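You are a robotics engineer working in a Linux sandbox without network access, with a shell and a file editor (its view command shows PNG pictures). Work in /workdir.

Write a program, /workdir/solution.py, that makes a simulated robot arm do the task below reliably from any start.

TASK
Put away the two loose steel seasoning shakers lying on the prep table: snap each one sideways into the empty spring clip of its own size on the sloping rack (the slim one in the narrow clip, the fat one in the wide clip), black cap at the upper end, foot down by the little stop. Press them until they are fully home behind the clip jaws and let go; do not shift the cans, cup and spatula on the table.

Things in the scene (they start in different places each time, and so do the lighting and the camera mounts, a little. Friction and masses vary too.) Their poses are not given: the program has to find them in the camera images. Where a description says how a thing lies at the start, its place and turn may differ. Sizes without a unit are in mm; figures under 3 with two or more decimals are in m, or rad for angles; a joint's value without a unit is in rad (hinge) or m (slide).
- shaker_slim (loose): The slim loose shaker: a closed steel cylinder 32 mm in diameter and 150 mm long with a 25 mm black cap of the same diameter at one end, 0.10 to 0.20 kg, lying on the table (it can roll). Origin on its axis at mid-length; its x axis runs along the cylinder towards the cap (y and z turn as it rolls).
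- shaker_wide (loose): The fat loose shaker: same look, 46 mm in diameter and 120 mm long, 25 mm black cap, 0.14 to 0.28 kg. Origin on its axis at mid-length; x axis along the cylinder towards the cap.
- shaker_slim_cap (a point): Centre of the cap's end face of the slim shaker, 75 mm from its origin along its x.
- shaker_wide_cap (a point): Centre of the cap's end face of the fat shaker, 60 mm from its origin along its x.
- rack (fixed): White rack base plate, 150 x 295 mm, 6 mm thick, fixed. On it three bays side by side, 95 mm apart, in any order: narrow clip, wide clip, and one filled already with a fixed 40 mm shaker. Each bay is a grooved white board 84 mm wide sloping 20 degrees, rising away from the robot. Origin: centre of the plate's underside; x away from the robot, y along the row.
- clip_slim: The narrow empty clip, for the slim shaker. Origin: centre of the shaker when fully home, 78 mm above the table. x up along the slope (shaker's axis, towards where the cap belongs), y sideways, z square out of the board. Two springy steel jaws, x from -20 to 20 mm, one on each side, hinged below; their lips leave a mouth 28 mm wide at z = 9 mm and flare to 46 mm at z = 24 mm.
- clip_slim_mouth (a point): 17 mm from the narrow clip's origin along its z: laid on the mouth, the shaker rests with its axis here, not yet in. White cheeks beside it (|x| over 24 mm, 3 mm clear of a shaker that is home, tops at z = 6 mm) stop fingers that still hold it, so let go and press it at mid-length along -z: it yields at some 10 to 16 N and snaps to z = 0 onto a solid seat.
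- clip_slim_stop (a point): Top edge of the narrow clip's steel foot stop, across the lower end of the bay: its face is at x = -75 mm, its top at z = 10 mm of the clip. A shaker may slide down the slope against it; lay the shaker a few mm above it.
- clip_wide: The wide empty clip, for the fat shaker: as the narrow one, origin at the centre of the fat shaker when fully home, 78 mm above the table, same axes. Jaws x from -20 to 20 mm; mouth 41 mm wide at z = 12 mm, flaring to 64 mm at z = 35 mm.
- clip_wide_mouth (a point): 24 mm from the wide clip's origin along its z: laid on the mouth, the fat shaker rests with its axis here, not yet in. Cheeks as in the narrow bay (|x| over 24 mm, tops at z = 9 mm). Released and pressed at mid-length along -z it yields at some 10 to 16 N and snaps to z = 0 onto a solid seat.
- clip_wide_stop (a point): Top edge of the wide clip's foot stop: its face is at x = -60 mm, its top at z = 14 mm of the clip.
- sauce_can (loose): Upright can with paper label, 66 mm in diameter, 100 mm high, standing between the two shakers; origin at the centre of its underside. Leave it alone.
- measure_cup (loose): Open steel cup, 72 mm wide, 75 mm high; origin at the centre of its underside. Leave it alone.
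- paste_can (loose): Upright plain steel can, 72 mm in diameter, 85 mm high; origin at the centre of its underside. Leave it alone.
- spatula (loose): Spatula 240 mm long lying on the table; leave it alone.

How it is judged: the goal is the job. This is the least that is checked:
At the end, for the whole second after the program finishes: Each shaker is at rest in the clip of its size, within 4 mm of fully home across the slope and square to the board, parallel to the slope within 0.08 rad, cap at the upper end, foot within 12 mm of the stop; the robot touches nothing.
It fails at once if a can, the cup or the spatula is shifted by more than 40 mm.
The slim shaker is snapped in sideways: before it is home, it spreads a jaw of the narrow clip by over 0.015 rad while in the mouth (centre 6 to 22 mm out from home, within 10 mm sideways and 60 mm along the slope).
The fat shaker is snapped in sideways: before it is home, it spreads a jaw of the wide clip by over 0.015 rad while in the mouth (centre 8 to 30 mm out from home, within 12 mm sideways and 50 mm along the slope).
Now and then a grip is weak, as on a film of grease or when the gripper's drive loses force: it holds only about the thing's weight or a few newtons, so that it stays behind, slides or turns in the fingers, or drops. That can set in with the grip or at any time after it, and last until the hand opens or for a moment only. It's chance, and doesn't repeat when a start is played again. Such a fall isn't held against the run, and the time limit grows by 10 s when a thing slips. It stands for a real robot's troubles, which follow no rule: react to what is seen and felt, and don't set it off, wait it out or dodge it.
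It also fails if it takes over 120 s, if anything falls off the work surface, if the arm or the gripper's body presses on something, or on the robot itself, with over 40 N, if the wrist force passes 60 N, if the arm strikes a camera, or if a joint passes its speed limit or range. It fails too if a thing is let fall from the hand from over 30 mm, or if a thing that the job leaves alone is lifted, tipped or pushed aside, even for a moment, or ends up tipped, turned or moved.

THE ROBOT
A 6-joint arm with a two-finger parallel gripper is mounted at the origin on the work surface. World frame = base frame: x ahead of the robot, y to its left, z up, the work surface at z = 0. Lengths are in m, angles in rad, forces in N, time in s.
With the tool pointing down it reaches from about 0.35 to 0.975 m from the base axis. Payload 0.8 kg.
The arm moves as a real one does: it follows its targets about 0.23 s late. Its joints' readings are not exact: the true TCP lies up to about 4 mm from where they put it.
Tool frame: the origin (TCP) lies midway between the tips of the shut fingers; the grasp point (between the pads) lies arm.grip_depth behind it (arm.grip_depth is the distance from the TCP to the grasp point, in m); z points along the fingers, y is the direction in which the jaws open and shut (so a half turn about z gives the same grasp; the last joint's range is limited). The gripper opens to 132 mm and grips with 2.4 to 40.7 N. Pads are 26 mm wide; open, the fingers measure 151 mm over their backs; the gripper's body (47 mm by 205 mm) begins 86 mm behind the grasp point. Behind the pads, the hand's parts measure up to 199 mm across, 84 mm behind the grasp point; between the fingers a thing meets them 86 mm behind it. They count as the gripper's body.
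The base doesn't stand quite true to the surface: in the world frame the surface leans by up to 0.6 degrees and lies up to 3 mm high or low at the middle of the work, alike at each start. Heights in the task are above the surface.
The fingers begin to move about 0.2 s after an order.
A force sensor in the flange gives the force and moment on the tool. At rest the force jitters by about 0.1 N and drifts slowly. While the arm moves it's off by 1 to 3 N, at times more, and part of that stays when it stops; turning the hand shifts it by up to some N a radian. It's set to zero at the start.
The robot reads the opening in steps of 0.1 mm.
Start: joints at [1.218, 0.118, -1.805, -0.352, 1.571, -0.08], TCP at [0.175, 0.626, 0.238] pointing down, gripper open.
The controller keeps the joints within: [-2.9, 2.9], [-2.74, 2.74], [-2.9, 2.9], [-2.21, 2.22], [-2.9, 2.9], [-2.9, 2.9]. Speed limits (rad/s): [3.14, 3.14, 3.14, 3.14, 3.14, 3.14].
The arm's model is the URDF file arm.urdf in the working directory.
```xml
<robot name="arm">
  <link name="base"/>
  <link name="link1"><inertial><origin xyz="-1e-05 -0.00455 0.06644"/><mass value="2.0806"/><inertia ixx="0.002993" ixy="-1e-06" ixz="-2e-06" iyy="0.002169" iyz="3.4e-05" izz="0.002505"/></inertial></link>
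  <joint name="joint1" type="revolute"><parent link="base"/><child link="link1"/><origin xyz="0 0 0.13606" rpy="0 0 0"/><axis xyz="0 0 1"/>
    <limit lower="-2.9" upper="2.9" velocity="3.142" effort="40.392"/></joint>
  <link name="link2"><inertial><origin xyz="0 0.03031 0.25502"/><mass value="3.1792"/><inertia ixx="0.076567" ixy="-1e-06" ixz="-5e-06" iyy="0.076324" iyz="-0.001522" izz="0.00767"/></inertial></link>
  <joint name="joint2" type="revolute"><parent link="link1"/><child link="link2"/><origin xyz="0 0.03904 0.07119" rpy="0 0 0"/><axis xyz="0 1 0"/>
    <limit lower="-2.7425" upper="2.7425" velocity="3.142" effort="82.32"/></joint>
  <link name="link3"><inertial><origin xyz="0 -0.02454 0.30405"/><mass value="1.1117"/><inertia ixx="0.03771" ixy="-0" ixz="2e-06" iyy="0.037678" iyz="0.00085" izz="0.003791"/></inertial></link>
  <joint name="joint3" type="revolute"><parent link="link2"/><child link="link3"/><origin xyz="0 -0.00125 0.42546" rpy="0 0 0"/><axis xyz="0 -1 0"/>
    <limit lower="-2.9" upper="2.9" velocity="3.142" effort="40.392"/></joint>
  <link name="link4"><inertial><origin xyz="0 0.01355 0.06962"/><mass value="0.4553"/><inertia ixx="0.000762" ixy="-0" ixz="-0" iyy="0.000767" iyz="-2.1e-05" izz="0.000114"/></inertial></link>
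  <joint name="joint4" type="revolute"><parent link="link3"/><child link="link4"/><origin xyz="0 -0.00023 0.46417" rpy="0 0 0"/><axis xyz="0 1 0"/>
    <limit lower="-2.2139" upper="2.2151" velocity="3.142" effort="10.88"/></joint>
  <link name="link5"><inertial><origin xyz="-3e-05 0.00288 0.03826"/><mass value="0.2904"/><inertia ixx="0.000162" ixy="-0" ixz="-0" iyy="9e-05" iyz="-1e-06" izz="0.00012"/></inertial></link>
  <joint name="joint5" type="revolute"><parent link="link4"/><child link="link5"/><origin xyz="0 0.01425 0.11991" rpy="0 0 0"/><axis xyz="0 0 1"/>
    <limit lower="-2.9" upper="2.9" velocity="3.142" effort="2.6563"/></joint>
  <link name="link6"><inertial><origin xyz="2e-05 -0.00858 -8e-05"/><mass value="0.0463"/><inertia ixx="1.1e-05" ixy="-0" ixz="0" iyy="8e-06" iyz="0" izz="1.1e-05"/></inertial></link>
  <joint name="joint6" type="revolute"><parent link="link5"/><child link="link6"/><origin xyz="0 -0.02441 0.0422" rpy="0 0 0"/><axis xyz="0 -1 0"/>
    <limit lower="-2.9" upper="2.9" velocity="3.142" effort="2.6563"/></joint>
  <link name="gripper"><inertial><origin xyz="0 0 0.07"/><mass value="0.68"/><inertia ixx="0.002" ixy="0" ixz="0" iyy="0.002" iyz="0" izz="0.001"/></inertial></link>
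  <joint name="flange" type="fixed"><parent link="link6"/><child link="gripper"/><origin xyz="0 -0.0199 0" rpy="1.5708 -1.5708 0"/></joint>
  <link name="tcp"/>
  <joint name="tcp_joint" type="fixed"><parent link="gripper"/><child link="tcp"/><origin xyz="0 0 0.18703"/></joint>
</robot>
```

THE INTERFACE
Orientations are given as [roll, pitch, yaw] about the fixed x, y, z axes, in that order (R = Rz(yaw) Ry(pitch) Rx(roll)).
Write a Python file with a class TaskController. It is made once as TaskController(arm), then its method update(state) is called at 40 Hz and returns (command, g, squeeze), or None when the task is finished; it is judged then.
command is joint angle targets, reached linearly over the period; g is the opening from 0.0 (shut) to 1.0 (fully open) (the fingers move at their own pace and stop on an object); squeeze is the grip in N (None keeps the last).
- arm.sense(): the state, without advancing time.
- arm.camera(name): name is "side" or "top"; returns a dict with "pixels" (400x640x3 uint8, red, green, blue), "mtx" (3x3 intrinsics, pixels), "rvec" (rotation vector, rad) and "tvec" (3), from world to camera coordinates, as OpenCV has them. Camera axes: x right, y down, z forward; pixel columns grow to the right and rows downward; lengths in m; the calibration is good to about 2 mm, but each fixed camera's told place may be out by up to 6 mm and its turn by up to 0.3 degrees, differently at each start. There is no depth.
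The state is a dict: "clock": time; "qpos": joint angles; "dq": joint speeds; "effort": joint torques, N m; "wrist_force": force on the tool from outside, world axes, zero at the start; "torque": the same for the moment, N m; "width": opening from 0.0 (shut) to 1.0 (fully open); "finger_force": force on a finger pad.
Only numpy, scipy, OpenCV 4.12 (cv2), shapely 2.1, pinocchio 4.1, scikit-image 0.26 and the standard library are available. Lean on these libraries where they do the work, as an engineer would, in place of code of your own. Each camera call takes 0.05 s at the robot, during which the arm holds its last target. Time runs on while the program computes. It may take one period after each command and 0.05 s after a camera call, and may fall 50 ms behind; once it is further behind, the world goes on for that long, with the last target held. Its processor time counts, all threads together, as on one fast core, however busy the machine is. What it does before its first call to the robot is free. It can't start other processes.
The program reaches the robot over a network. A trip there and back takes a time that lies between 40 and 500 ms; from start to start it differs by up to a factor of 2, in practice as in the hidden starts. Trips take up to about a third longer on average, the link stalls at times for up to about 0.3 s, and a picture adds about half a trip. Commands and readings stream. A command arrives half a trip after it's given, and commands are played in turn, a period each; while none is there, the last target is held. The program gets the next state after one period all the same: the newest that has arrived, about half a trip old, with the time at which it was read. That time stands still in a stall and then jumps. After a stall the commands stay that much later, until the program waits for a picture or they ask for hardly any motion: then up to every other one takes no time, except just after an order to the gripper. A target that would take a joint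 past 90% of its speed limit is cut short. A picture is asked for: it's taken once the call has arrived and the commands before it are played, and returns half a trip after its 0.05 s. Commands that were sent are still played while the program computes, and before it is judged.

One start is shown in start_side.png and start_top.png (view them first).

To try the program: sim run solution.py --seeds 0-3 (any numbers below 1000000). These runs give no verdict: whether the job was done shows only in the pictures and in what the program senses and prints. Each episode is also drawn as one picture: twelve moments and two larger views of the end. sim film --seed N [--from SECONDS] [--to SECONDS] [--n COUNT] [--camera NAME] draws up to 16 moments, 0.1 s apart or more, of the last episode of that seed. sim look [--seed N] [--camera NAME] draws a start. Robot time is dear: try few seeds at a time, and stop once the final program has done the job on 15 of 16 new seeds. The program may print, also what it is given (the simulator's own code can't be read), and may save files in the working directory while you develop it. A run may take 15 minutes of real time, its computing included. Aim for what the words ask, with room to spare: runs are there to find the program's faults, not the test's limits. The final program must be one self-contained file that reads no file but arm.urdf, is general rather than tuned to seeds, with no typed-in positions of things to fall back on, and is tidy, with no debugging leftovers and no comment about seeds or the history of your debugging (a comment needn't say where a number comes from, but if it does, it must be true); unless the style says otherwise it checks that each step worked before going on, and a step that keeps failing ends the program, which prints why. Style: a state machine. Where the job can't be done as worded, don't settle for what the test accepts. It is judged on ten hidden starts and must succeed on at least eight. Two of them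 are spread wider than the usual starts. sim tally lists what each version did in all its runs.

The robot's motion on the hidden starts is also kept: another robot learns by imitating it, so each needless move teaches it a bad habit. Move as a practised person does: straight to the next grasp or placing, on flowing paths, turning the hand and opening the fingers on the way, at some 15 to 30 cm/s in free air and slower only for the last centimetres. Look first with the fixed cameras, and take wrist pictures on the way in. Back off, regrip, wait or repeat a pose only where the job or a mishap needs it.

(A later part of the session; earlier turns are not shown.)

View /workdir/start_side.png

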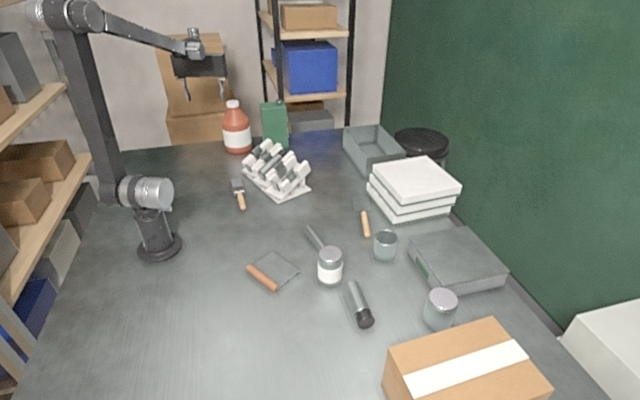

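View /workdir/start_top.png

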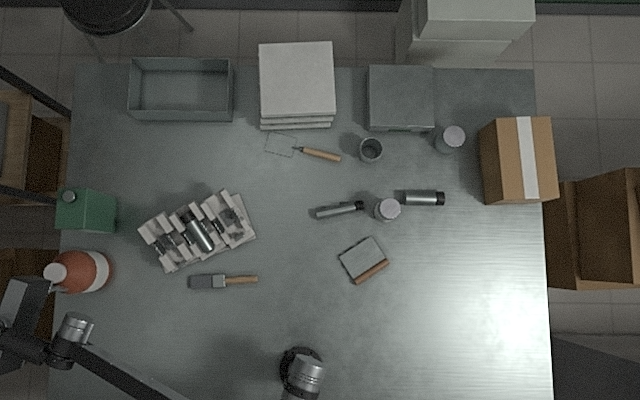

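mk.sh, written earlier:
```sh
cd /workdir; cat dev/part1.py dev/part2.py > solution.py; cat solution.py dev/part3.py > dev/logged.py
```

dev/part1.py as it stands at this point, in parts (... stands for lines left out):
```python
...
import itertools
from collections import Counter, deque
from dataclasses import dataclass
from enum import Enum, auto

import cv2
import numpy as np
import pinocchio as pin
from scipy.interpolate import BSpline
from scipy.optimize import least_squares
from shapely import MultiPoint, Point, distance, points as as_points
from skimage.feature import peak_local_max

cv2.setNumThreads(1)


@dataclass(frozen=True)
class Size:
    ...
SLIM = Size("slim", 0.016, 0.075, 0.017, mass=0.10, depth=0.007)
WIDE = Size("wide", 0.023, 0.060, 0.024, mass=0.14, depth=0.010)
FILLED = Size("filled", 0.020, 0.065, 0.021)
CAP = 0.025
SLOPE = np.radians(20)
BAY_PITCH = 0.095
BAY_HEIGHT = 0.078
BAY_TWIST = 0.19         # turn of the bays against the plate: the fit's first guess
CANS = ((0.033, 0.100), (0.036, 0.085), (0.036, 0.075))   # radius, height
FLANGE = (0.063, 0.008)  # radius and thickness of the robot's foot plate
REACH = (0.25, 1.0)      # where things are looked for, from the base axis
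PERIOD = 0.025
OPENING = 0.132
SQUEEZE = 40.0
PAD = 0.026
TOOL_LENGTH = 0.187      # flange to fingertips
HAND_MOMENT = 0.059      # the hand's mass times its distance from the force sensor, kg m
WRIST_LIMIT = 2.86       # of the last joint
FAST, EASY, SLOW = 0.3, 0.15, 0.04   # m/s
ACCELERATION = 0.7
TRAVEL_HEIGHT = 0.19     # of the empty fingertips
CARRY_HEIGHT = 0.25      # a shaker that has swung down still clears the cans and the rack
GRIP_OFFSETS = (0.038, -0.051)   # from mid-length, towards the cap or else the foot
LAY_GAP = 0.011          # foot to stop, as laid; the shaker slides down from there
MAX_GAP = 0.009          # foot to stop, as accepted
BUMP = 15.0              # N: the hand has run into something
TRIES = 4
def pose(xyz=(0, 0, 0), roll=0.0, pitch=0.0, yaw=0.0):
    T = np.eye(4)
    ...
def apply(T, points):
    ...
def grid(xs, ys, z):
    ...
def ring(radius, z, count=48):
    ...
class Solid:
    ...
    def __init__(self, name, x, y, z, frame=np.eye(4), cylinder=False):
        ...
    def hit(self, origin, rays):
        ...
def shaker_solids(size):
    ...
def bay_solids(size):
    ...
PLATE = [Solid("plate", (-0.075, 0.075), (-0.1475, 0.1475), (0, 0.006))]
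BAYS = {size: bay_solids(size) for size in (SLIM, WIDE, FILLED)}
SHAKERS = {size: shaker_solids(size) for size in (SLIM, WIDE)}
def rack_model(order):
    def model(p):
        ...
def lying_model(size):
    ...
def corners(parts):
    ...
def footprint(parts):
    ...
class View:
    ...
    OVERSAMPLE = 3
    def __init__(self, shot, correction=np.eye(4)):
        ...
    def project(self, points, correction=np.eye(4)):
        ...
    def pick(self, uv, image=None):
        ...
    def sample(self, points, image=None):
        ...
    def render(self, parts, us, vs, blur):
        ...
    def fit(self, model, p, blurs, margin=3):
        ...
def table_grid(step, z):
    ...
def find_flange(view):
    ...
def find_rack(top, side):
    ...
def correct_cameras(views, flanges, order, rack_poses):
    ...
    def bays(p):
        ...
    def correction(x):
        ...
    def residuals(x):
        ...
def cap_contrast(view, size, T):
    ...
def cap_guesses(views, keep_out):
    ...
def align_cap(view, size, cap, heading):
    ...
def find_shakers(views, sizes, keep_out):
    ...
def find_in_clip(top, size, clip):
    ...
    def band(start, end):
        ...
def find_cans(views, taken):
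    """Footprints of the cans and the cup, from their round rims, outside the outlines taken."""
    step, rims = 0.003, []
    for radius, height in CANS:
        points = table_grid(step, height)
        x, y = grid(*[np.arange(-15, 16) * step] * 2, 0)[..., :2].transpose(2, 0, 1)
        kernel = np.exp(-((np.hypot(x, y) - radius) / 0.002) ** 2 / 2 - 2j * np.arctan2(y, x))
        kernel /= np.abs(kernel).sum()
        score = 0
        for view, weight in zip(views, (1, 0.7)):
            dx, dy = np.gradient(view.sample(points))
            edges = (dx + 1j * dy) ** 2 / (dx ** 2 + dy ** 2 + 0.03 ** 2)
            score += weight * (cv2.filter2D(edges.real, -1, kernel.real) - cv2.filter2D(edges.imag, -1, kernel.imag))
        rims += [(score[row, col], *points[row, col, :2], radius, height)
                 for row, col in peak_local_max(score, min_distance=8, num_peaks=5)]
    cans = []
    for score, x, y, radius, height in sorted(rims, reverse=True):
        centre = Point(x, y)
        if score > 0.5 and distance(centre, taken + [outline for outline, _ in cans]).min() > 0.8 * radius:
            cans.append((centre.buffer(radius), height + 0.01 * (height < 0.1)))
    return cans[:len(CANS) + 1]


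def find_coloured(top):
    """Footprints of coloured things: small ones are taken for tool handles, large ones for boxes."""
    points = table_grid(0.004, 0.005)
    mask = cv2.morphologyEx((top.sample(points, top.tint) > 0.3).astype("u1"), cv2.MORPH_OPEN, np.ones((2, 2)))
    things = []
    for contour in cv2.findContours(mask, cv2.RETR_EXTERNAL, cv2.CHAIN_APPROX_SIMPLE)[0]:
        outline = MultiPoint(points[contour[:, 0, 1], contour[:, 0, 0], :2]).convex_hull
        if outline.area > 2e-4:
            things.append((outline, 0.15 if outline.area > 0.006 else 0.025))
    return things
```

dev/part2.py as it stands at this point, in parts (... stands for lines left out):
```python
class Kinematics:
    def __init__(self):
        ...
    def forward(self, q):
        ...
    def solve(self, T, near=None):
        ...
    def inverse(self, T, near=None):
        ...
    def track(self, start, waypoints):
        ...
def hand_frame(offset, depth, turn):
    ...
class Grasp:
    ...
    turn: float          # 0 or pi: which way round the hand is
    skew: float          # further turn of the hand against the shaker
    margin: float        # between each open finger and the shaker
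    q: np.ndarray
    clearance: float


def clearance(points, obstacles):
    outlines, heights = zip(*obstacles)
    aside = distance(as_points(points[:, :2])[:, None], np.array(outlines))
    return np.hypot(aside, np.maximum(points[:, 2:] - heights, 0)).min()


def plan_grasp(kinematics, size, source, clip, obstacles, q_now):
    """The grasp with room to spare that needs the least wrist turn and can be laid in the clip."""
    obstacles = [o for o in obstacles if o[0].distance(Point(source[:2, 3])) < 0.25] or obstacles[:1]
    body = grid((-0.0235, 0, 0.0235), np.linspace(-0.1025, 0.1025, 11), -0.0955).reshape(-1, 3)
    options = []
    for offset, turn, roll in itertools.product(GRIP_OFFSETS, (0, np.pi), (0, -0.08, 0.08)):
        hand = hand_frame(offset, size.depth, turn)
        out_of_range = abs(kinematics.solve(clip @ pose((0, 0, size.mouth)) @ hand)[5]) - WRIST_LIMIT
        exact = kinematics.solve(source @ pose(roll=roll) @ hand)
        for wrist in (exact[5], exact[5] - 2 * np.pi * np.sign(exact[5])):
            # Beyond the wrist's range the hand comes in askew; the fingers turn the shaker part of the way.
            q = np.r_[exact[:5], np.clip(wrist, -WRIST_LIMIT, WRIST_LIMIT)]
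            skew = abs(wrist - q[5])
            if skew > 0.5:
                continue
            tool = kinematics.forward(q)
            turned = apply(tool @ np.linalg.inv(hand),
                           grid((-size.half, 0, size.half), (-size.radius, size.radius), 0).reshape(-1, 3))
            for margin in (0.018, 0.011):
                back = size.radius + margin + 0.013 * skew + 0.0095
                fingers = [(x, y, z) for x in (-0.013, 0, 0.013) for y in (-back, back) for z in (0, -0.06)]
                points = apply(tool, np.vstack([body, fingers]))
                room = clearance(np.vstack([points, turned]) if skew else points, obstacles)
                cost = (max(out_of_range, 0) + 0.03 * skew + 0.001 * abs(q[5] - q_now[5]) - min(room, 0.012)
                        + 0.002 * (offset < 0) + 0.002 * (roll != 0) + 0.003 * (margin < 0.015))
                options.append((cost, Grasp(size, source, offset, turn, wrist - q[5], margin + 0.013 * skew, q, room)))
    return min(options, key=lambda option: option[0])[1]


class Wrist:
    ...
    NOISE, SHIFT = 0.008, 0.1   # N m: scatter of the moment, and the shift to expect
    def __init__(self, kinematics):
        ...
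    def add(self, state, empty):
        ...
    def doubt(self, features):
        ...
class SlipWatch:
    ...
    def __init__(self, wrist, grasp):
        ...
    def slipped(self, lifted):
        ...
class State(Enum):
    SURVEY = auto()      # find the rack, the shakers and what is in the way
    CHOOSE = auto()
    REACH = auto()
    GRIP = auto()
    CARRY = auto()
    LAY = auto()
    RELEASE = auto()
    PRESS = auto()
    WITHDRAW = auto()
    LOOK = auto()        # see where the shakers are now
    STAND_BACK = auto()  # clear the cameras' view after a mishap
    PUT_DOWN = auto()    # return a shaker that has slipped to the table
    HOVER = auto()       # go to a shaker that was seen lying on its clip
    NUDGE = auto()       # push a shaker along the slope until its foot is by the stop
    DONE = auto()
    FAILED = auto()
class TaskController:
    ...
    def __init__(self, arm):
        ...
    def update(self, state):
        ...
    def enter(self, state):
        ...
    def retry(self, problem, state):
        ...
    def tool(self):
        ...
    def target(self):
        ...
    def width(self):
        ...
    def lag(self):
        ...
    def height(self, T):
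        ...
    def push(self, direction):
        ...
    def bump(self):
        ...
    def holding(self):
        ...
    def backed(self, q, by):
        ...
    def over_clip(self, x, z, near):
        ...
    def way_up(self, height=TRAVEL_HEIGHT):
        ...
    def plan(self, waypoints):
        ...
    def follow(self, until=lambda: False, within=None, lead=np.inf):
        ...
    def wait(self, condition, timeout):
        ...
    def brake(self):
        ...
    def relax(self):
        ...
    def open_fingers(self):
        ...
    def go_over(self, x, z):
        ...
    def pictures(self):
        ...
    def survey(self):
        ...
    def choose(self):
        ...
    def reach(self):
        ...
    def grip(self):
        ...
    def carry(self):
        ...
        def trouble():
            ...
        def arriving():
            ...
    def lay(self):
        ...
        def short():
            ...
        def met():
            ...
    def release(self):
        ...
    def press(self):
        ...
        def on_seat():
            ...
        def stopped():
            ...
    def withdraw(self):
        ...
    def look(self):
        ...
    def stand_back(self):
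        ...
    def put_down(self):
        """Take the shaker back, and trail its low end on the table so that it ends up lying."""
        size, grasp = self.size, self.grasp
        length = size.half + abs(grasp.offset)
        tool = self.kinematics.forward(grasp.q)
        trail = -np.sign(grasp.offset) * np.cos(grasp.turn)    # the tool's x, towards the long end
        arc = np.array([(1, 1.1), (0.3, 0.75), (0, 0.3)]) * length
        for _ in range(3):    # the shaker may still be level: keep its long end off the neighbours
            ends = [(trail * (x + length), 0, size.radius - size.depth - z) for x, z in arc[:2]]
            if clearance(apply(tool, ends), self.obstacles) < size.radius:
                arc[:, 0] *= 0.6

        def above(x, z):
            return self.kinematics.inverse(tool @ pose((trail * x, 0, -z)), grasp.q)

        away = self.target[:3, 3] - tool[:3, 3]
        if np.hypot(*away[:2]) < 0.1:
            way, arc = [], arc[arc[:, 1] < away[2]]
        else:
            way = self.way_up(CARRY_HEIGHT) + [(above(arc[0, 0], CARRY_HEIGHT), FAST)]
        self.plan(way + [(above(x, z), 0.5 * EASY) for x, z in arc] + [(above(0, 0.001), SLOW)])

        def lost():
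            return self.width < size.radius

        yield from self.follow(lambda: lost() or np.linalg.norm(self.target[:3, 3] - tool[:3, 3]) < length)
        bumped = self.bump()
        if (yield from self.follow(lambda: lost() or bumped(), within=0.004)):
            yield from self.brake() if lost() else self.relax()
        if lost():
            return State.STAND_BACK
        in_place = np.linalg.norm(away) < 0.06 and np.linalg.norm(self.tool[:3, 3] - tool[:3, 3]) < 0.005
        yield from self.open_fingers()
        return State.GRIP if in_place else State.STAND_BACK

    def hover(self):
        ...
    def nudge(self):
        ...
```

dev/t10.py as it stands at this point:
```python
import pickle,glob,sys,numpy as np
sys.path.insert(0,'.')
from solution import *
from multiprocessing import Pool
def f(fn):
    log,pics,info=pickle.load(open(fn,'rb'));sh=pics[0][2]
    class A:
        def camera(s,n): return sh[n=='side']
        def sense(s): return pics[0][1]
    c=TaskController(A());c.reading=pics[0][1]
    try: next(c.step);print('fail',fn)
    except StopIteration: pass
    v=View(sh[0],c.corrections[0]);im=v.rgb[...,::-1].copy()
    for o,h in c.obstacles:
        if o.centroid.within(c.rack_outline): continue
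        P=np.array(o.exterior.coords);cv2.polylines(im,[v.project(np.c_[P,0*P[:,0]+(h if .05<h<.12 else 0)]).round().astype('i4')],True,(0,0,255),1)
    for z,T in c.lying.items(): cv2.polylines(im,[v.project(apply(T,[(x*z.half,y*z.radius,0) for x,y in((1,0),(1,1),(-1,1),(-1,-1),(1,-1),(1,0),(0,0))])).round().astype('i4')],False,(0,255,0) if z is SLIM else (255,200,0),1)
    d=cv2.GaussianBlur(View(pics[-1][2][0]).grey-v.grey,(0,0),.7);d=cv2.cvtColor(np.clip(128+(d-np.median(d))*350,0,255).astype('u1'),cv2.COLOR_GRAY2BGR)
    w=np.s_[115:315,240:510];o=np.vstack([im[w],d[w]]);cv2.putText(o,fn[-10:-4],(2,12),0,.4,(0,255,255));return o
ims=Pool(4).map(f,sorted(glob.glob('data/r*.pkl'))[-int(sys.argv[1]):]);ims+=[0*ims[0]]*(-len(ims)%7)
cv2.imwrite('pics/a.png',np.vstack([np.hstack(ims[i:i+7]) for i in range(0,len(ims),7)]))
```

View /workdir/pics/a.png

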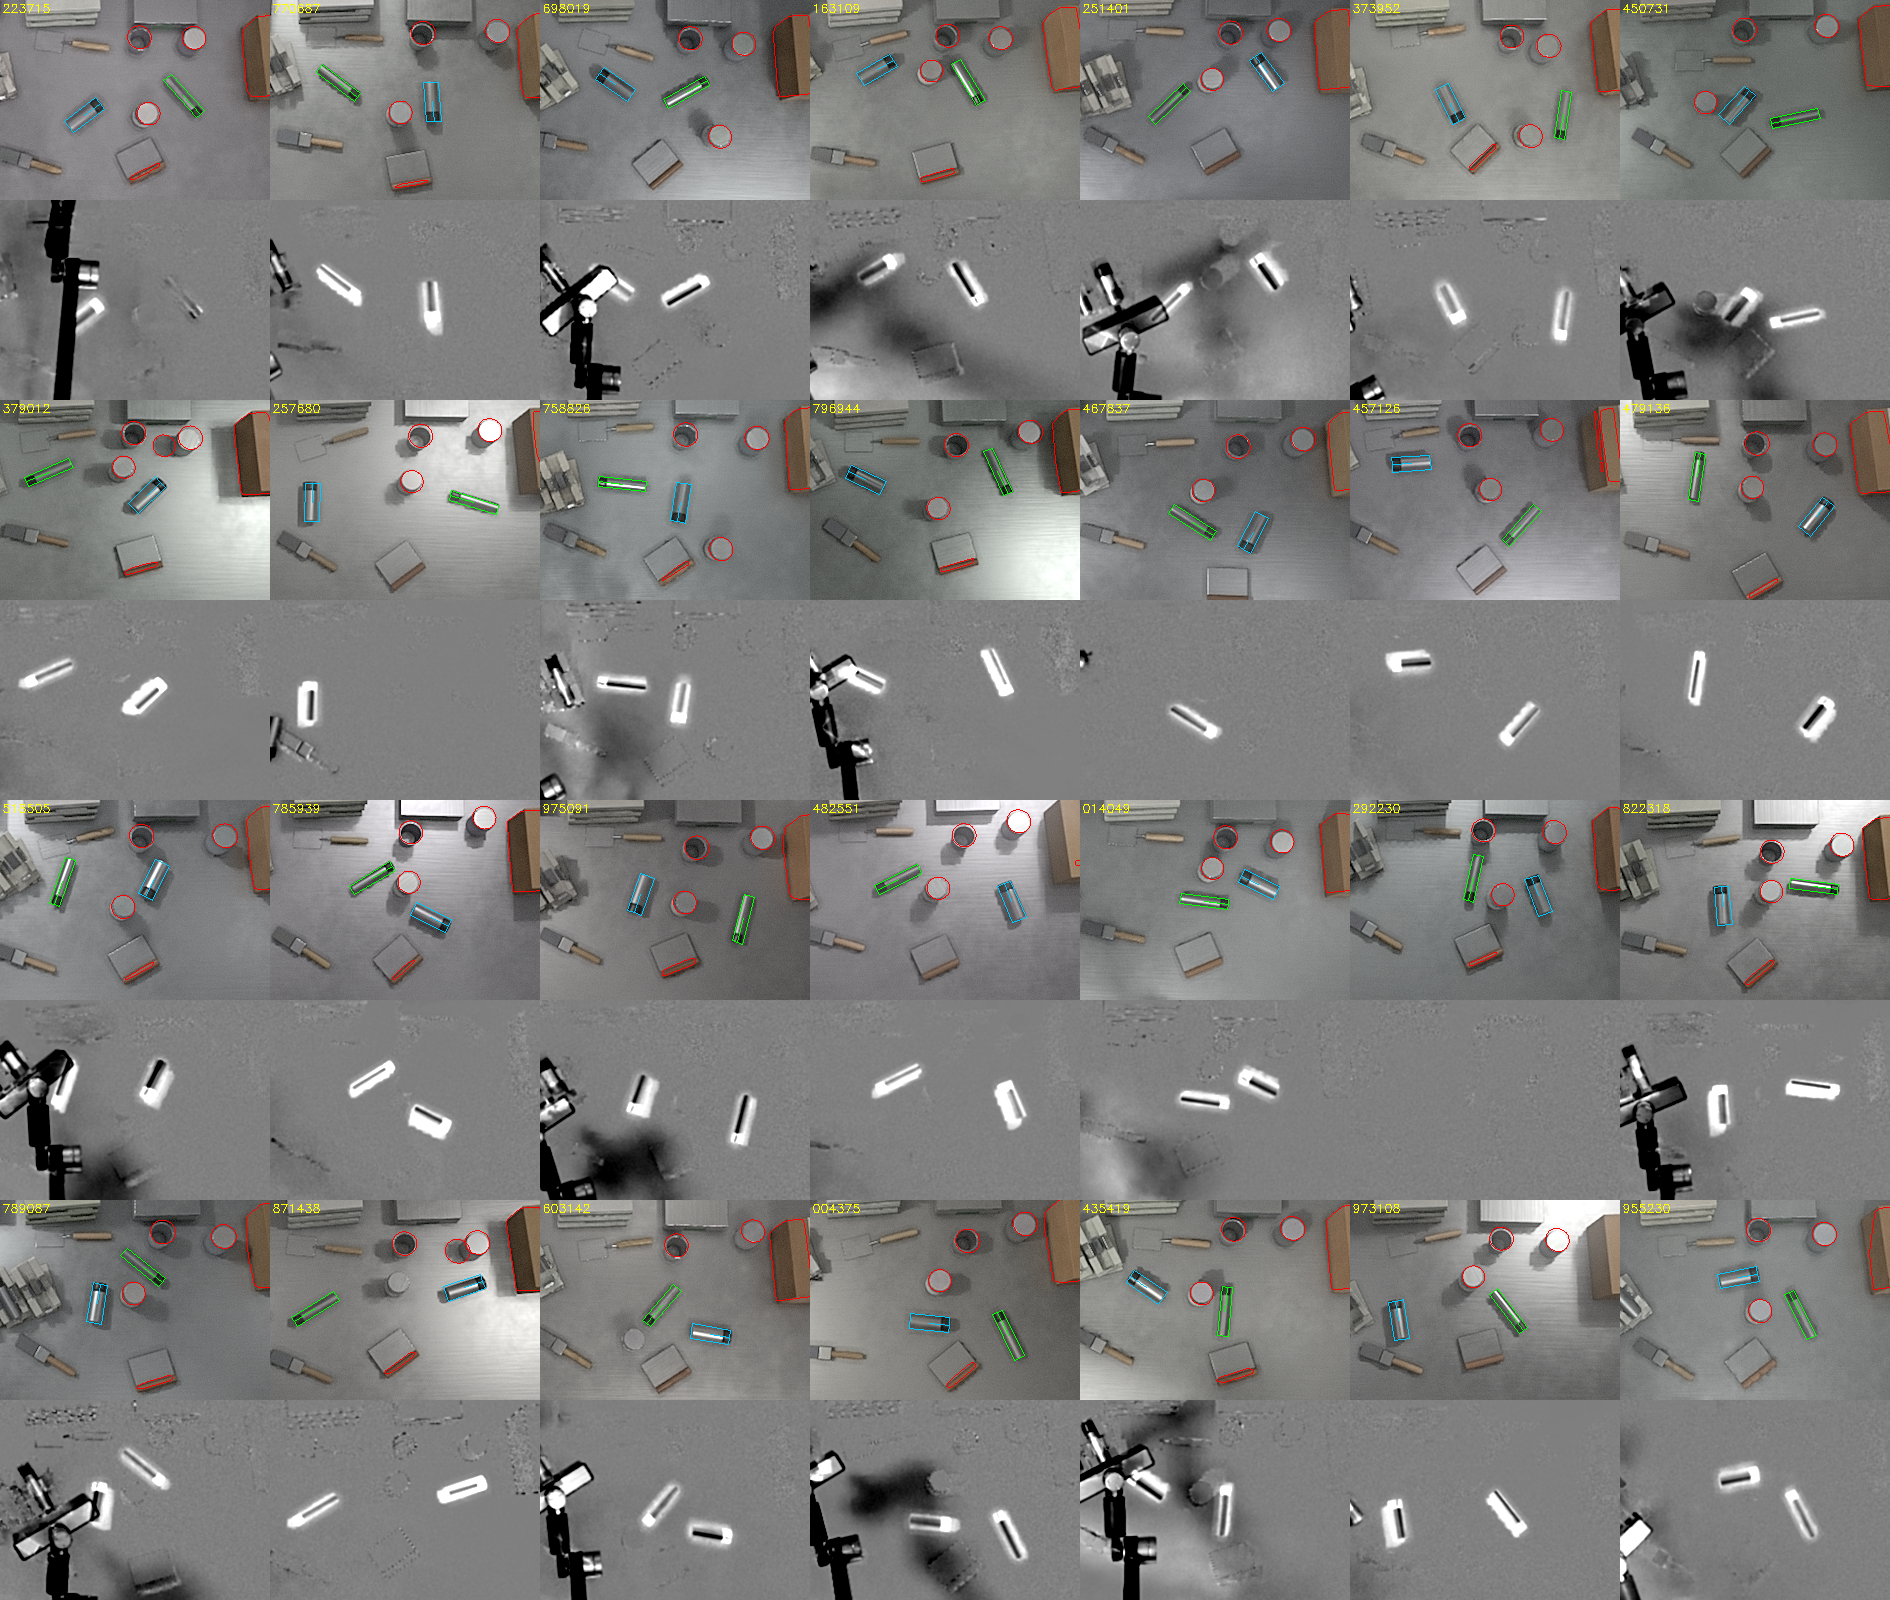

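```bash
cd /workdir/dev; python - <<'E'
s=open('part1.py').read()
s=s.replace('''    mask = cv2.morphologyEx((top.sample(points, top.tint) > 0.3).astype("u1"), cv2.MORPH_OPEN, np.ones((2, 2)))
''','''    rgb = cv2.blur(top.sample(points, top.rgb).astype("f4"), (2, 2)) + 5
    hue = rgb / rgb.mean(2, keepdims=True)
    mask = np.linalg.norm(hue - np.median(hue, axis=(0, 1)), axis=2) > 0.14
    mask = cv2.morphologyEx(mask.astype("u1"), cv2.MORPH_OPEN, np.ones((3, 3)))
''')
s=s.replace('''        outline = MultiPoint(points[contour[:, 0, 1], contour[:, 0, 0], :2]).convex_hull
''','''        outline = Polygon(points[contour[:, 0, 1], contour[:, 0, 0], :2]).buffer(0.002)
''').replace("MultiPoint, Point, distance","MultiPoint, Point, Polygon, distance")
s=s.replace("dy ** 2 + 0.03 ** 2)","dy ** 2 + 0.02 ** 2)").replace("num_peaks=5)]","num_peaks=12)]")
s=s.replace("if score > 0.5 and","if score > 0.48 and").replace("return cans[:len(CANS) + 1]","return cans")
open('part1.py','w').write(s)
E
sh mk.sh; cd ..; sed -i 's/^    w=np.s_.*$/    w=np.s_[60:330,60:535];o=im[w].copy();cv2.putText(o,fn[-10:-4],(2,12),0,.4,(0,255,255));return o/; s/%7/%4/; s/i+7/i+4/; s/,7)/,4)/' dev/t10.py; OMP_NUM_THREADS=1 OPENBLAS_NUM_THREADS=1 python dev/t10.py 28
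```

View /workdir/pics/a.png

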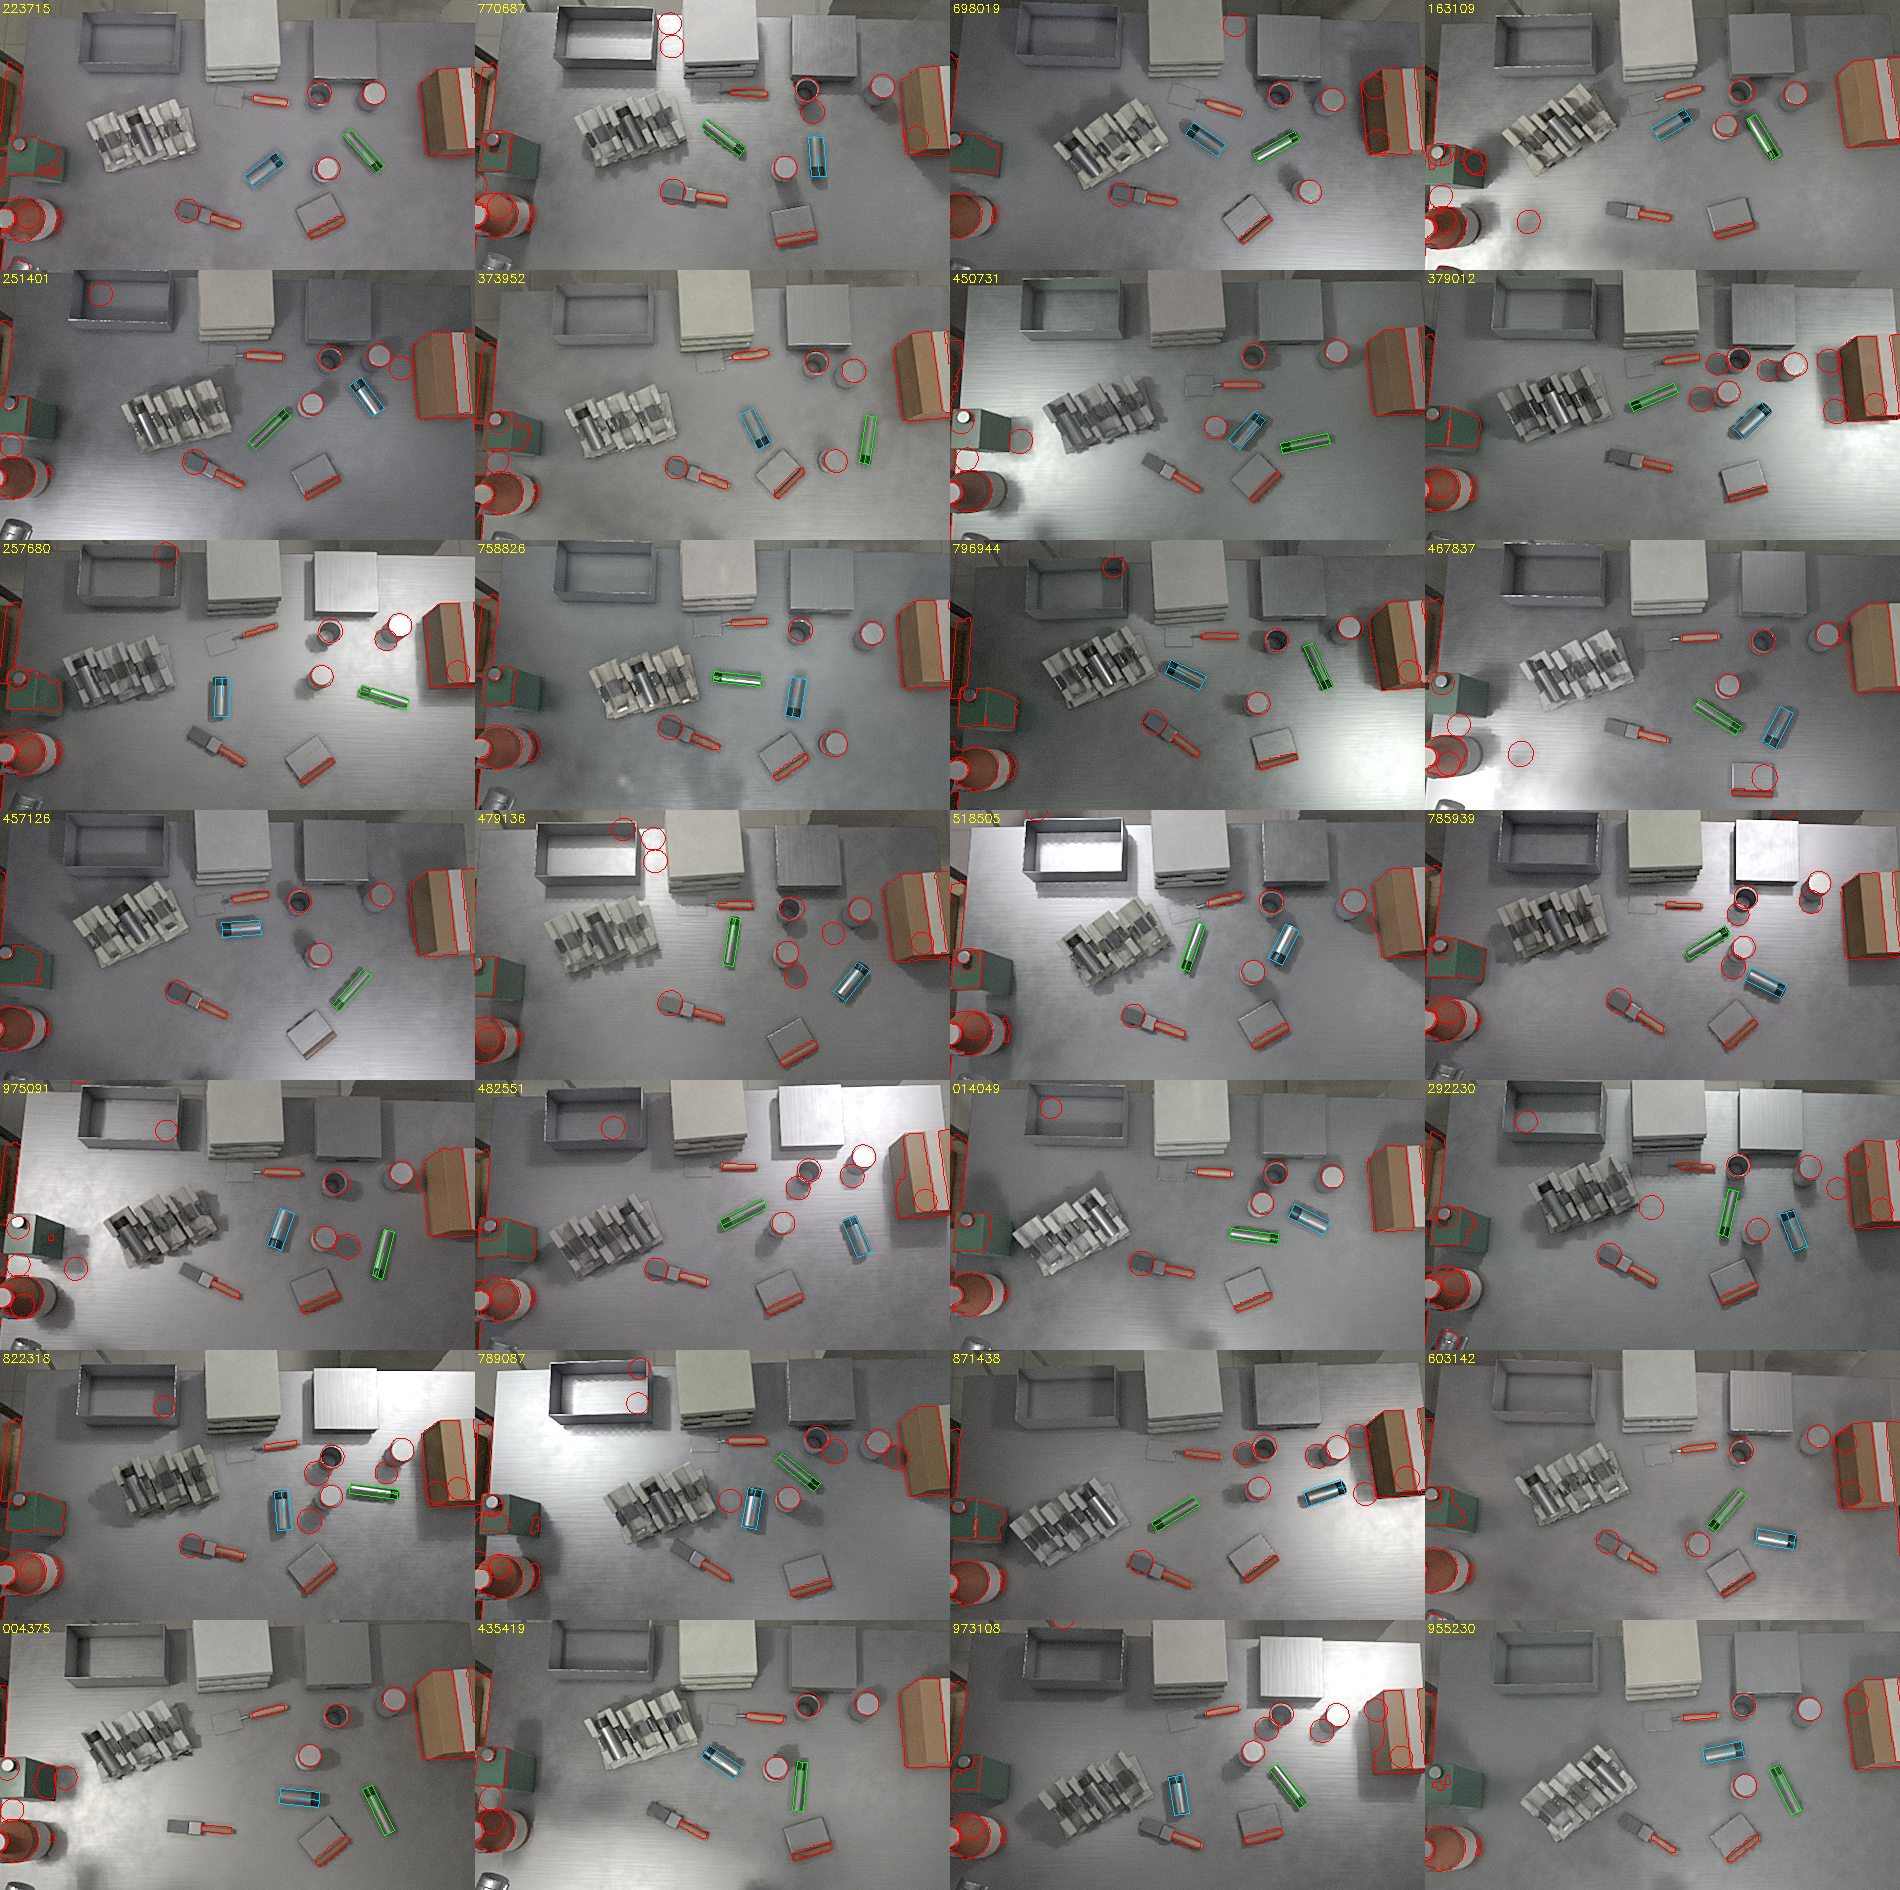

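```bash
cd /workdir/dev; python - <<'E'
s=open('part1.py').read()
s=s.replace('''        outline = Polygon(points[contour[:, 0, 1], contour[:, 0, 0], :2]).buffer(0.002)
        if outline.area > 2e-4:
''','''        if cv2.contourArea(contour) > 8:
            outline = Polygon(points[contour[:, 0, 1], contour[:, 0, 0], :2]).buffer(0.002)
''')
s=s.replace('''        score = 0
        for view, weight in zip(views, (1, 0.7)):
''','''        scores = []
        for view in views:
''').replace('''            score += weight * (cv2.filter2D(edges.real, -1, kernel.real) - cv2.filter2D(edges.imag, -1, kernel.imag))
''','''            scores.append(cv2.filter2D(edges.real, -1, kernel.real) - cv2.filter2D(edges.imag, -1, kernel.imag))
        score = np.sqrt(np.maximum(scores, 0).prod(0))    # a rim lines up in both views; a shadow does not
''').replace("score > 0.48","score > 0.29")
s=s.replace("            cans.append((centre","            DBG.append(round(float(score),2));cans.append((centre")+"DBG=[]\n"
open('part1.py','w').write(s)
s=open('part2.py').read()
s=s.replace('''def clearance(points, obstacles):
''','''def clearances(points, obstacles):
    """Least distance from the points to each (outline, height)."""
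''').replace("- heights, 0)).min()","- heights, 0)).min(0)")
s=s.replace("room = clearance(","room = clearances(").replace("if clearance(apply(tool, ends), self.obstacles) <","if clearances(apply(tool, ends), self.obstacles).min() <")
s=s.replace('''                cost = (max(out_of_range, 0) + 0.03 * skew + 0.001 * abs(q[5] - q_now[5]) - min(room, 0.012)
                        + 0.002''','''                cost = (max(out_of_range, 0) + np.sum(np.maximum(0.012 - room, 0) ** 2) / 0.005
                        + 0.03 * skew + 0.001 * abs(q[5] - q_now[5])
                        + 0.002''').replace('''                options.append((cost, Grasp(size, source, offset, turn, wrist - q[5], margin + 0.013 * skew, q, room)))''','''                grasp = Grasp(size, source, offset, turn, wrist - q[5], margin + PAD / 2 * skew, q, room.min())
                options.append((cost, grasp))''').replace("margin + 0.013 * skew + 0.0095","margin + PAD / 2 * skew + 0.0095").replace("(-0.013, 0, 0.013)","(-PAD / 2, 0, PAD / 2)")
open('part2.py','w').write(s)
E
sh mk.sh; cd ..; sed -i 's/^    v=View(sh\[0\],c.corr/    print(fn[-10:-4],DBG[:6]);DBG.clear();v=View(sh[0],c.corr/' dev/t10.py;  OMP_NUM_THREADS=1 OPENBLAS_NUM_THREADS=1 python dev/t10.py 28
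```

View /workdir/pics/a.png

```text
698019 [0.56, 0.55, 0.55, 0.38, 0.31]
163109 [0.64, 0.51, 0.48, 0.35, 0.3, 0.29]
518505 [0.56, 0.54, 0.53, 0.33, 0.33]
785939 [0.66, 0.58, 0.56, 0.43, 0.29]
871438 [0.58, 0.51, 0.38, 0.34, 0.34, 0.3]
603142 [0.5, 0.42, 0.41, 0.35]
251401 [0.69, 0.65, 0.5, 0.35, 0.32]
373952 [0.46, 0.44, 0.41, 0.37, 0.3]
257680 [0.53, 0.52, 0.36, 0.31]
758826 [0.68, 0.51, 0.37]
975091 [0.74, 0.64, 0.59, 0.36, 0.34, 0.31]
482551 [0.61, 0.59, 0.53, 0.38, 0.32, 0.3]
450731 [0.63, 0.59, 0.58, 0.37, 0.32, 0.32]
379012 [0.55, 0.52, 0.48, 0.4, 0.32]
457126 [0.51, 0.51, 0.41, 0.36]
479136 [0.67, 0.53, 0.52, 0.37, 0.33, 0.32]
014049 [0.69, 0.64, 0.57, 0.43]
292230 [0.63, 0.53, 0.37, 0.35, 0.31, 0.3]
004375 [0.72, 0.68, 0.65, 0.31, 0.3, 0.29]
435419 [0.7, 0.68, 0.57, 0.31]
223715 [0.69, 0.68, 0.41, 0.35]
770687 [0.63, 0.62, 0.61, 0.38, 0.31, 0.3]
796944 [0.6, 0.48, 0.48, 0.36, 0.31]
467837 [0.74, 0.7, 0.49, 0.36, 0.3, 0.29]
822318 [0.63, 0.62, 0.51, 0.37, 0.3]
789087 [0.6, 0.58, 0.52, 0.42, 0.41, 0.37]
973108 [0.71, 0.61, 0.61, 0.35, 0.31, 0.3]
955230 [0.68, 0.64, 0.54, 0.38]
```

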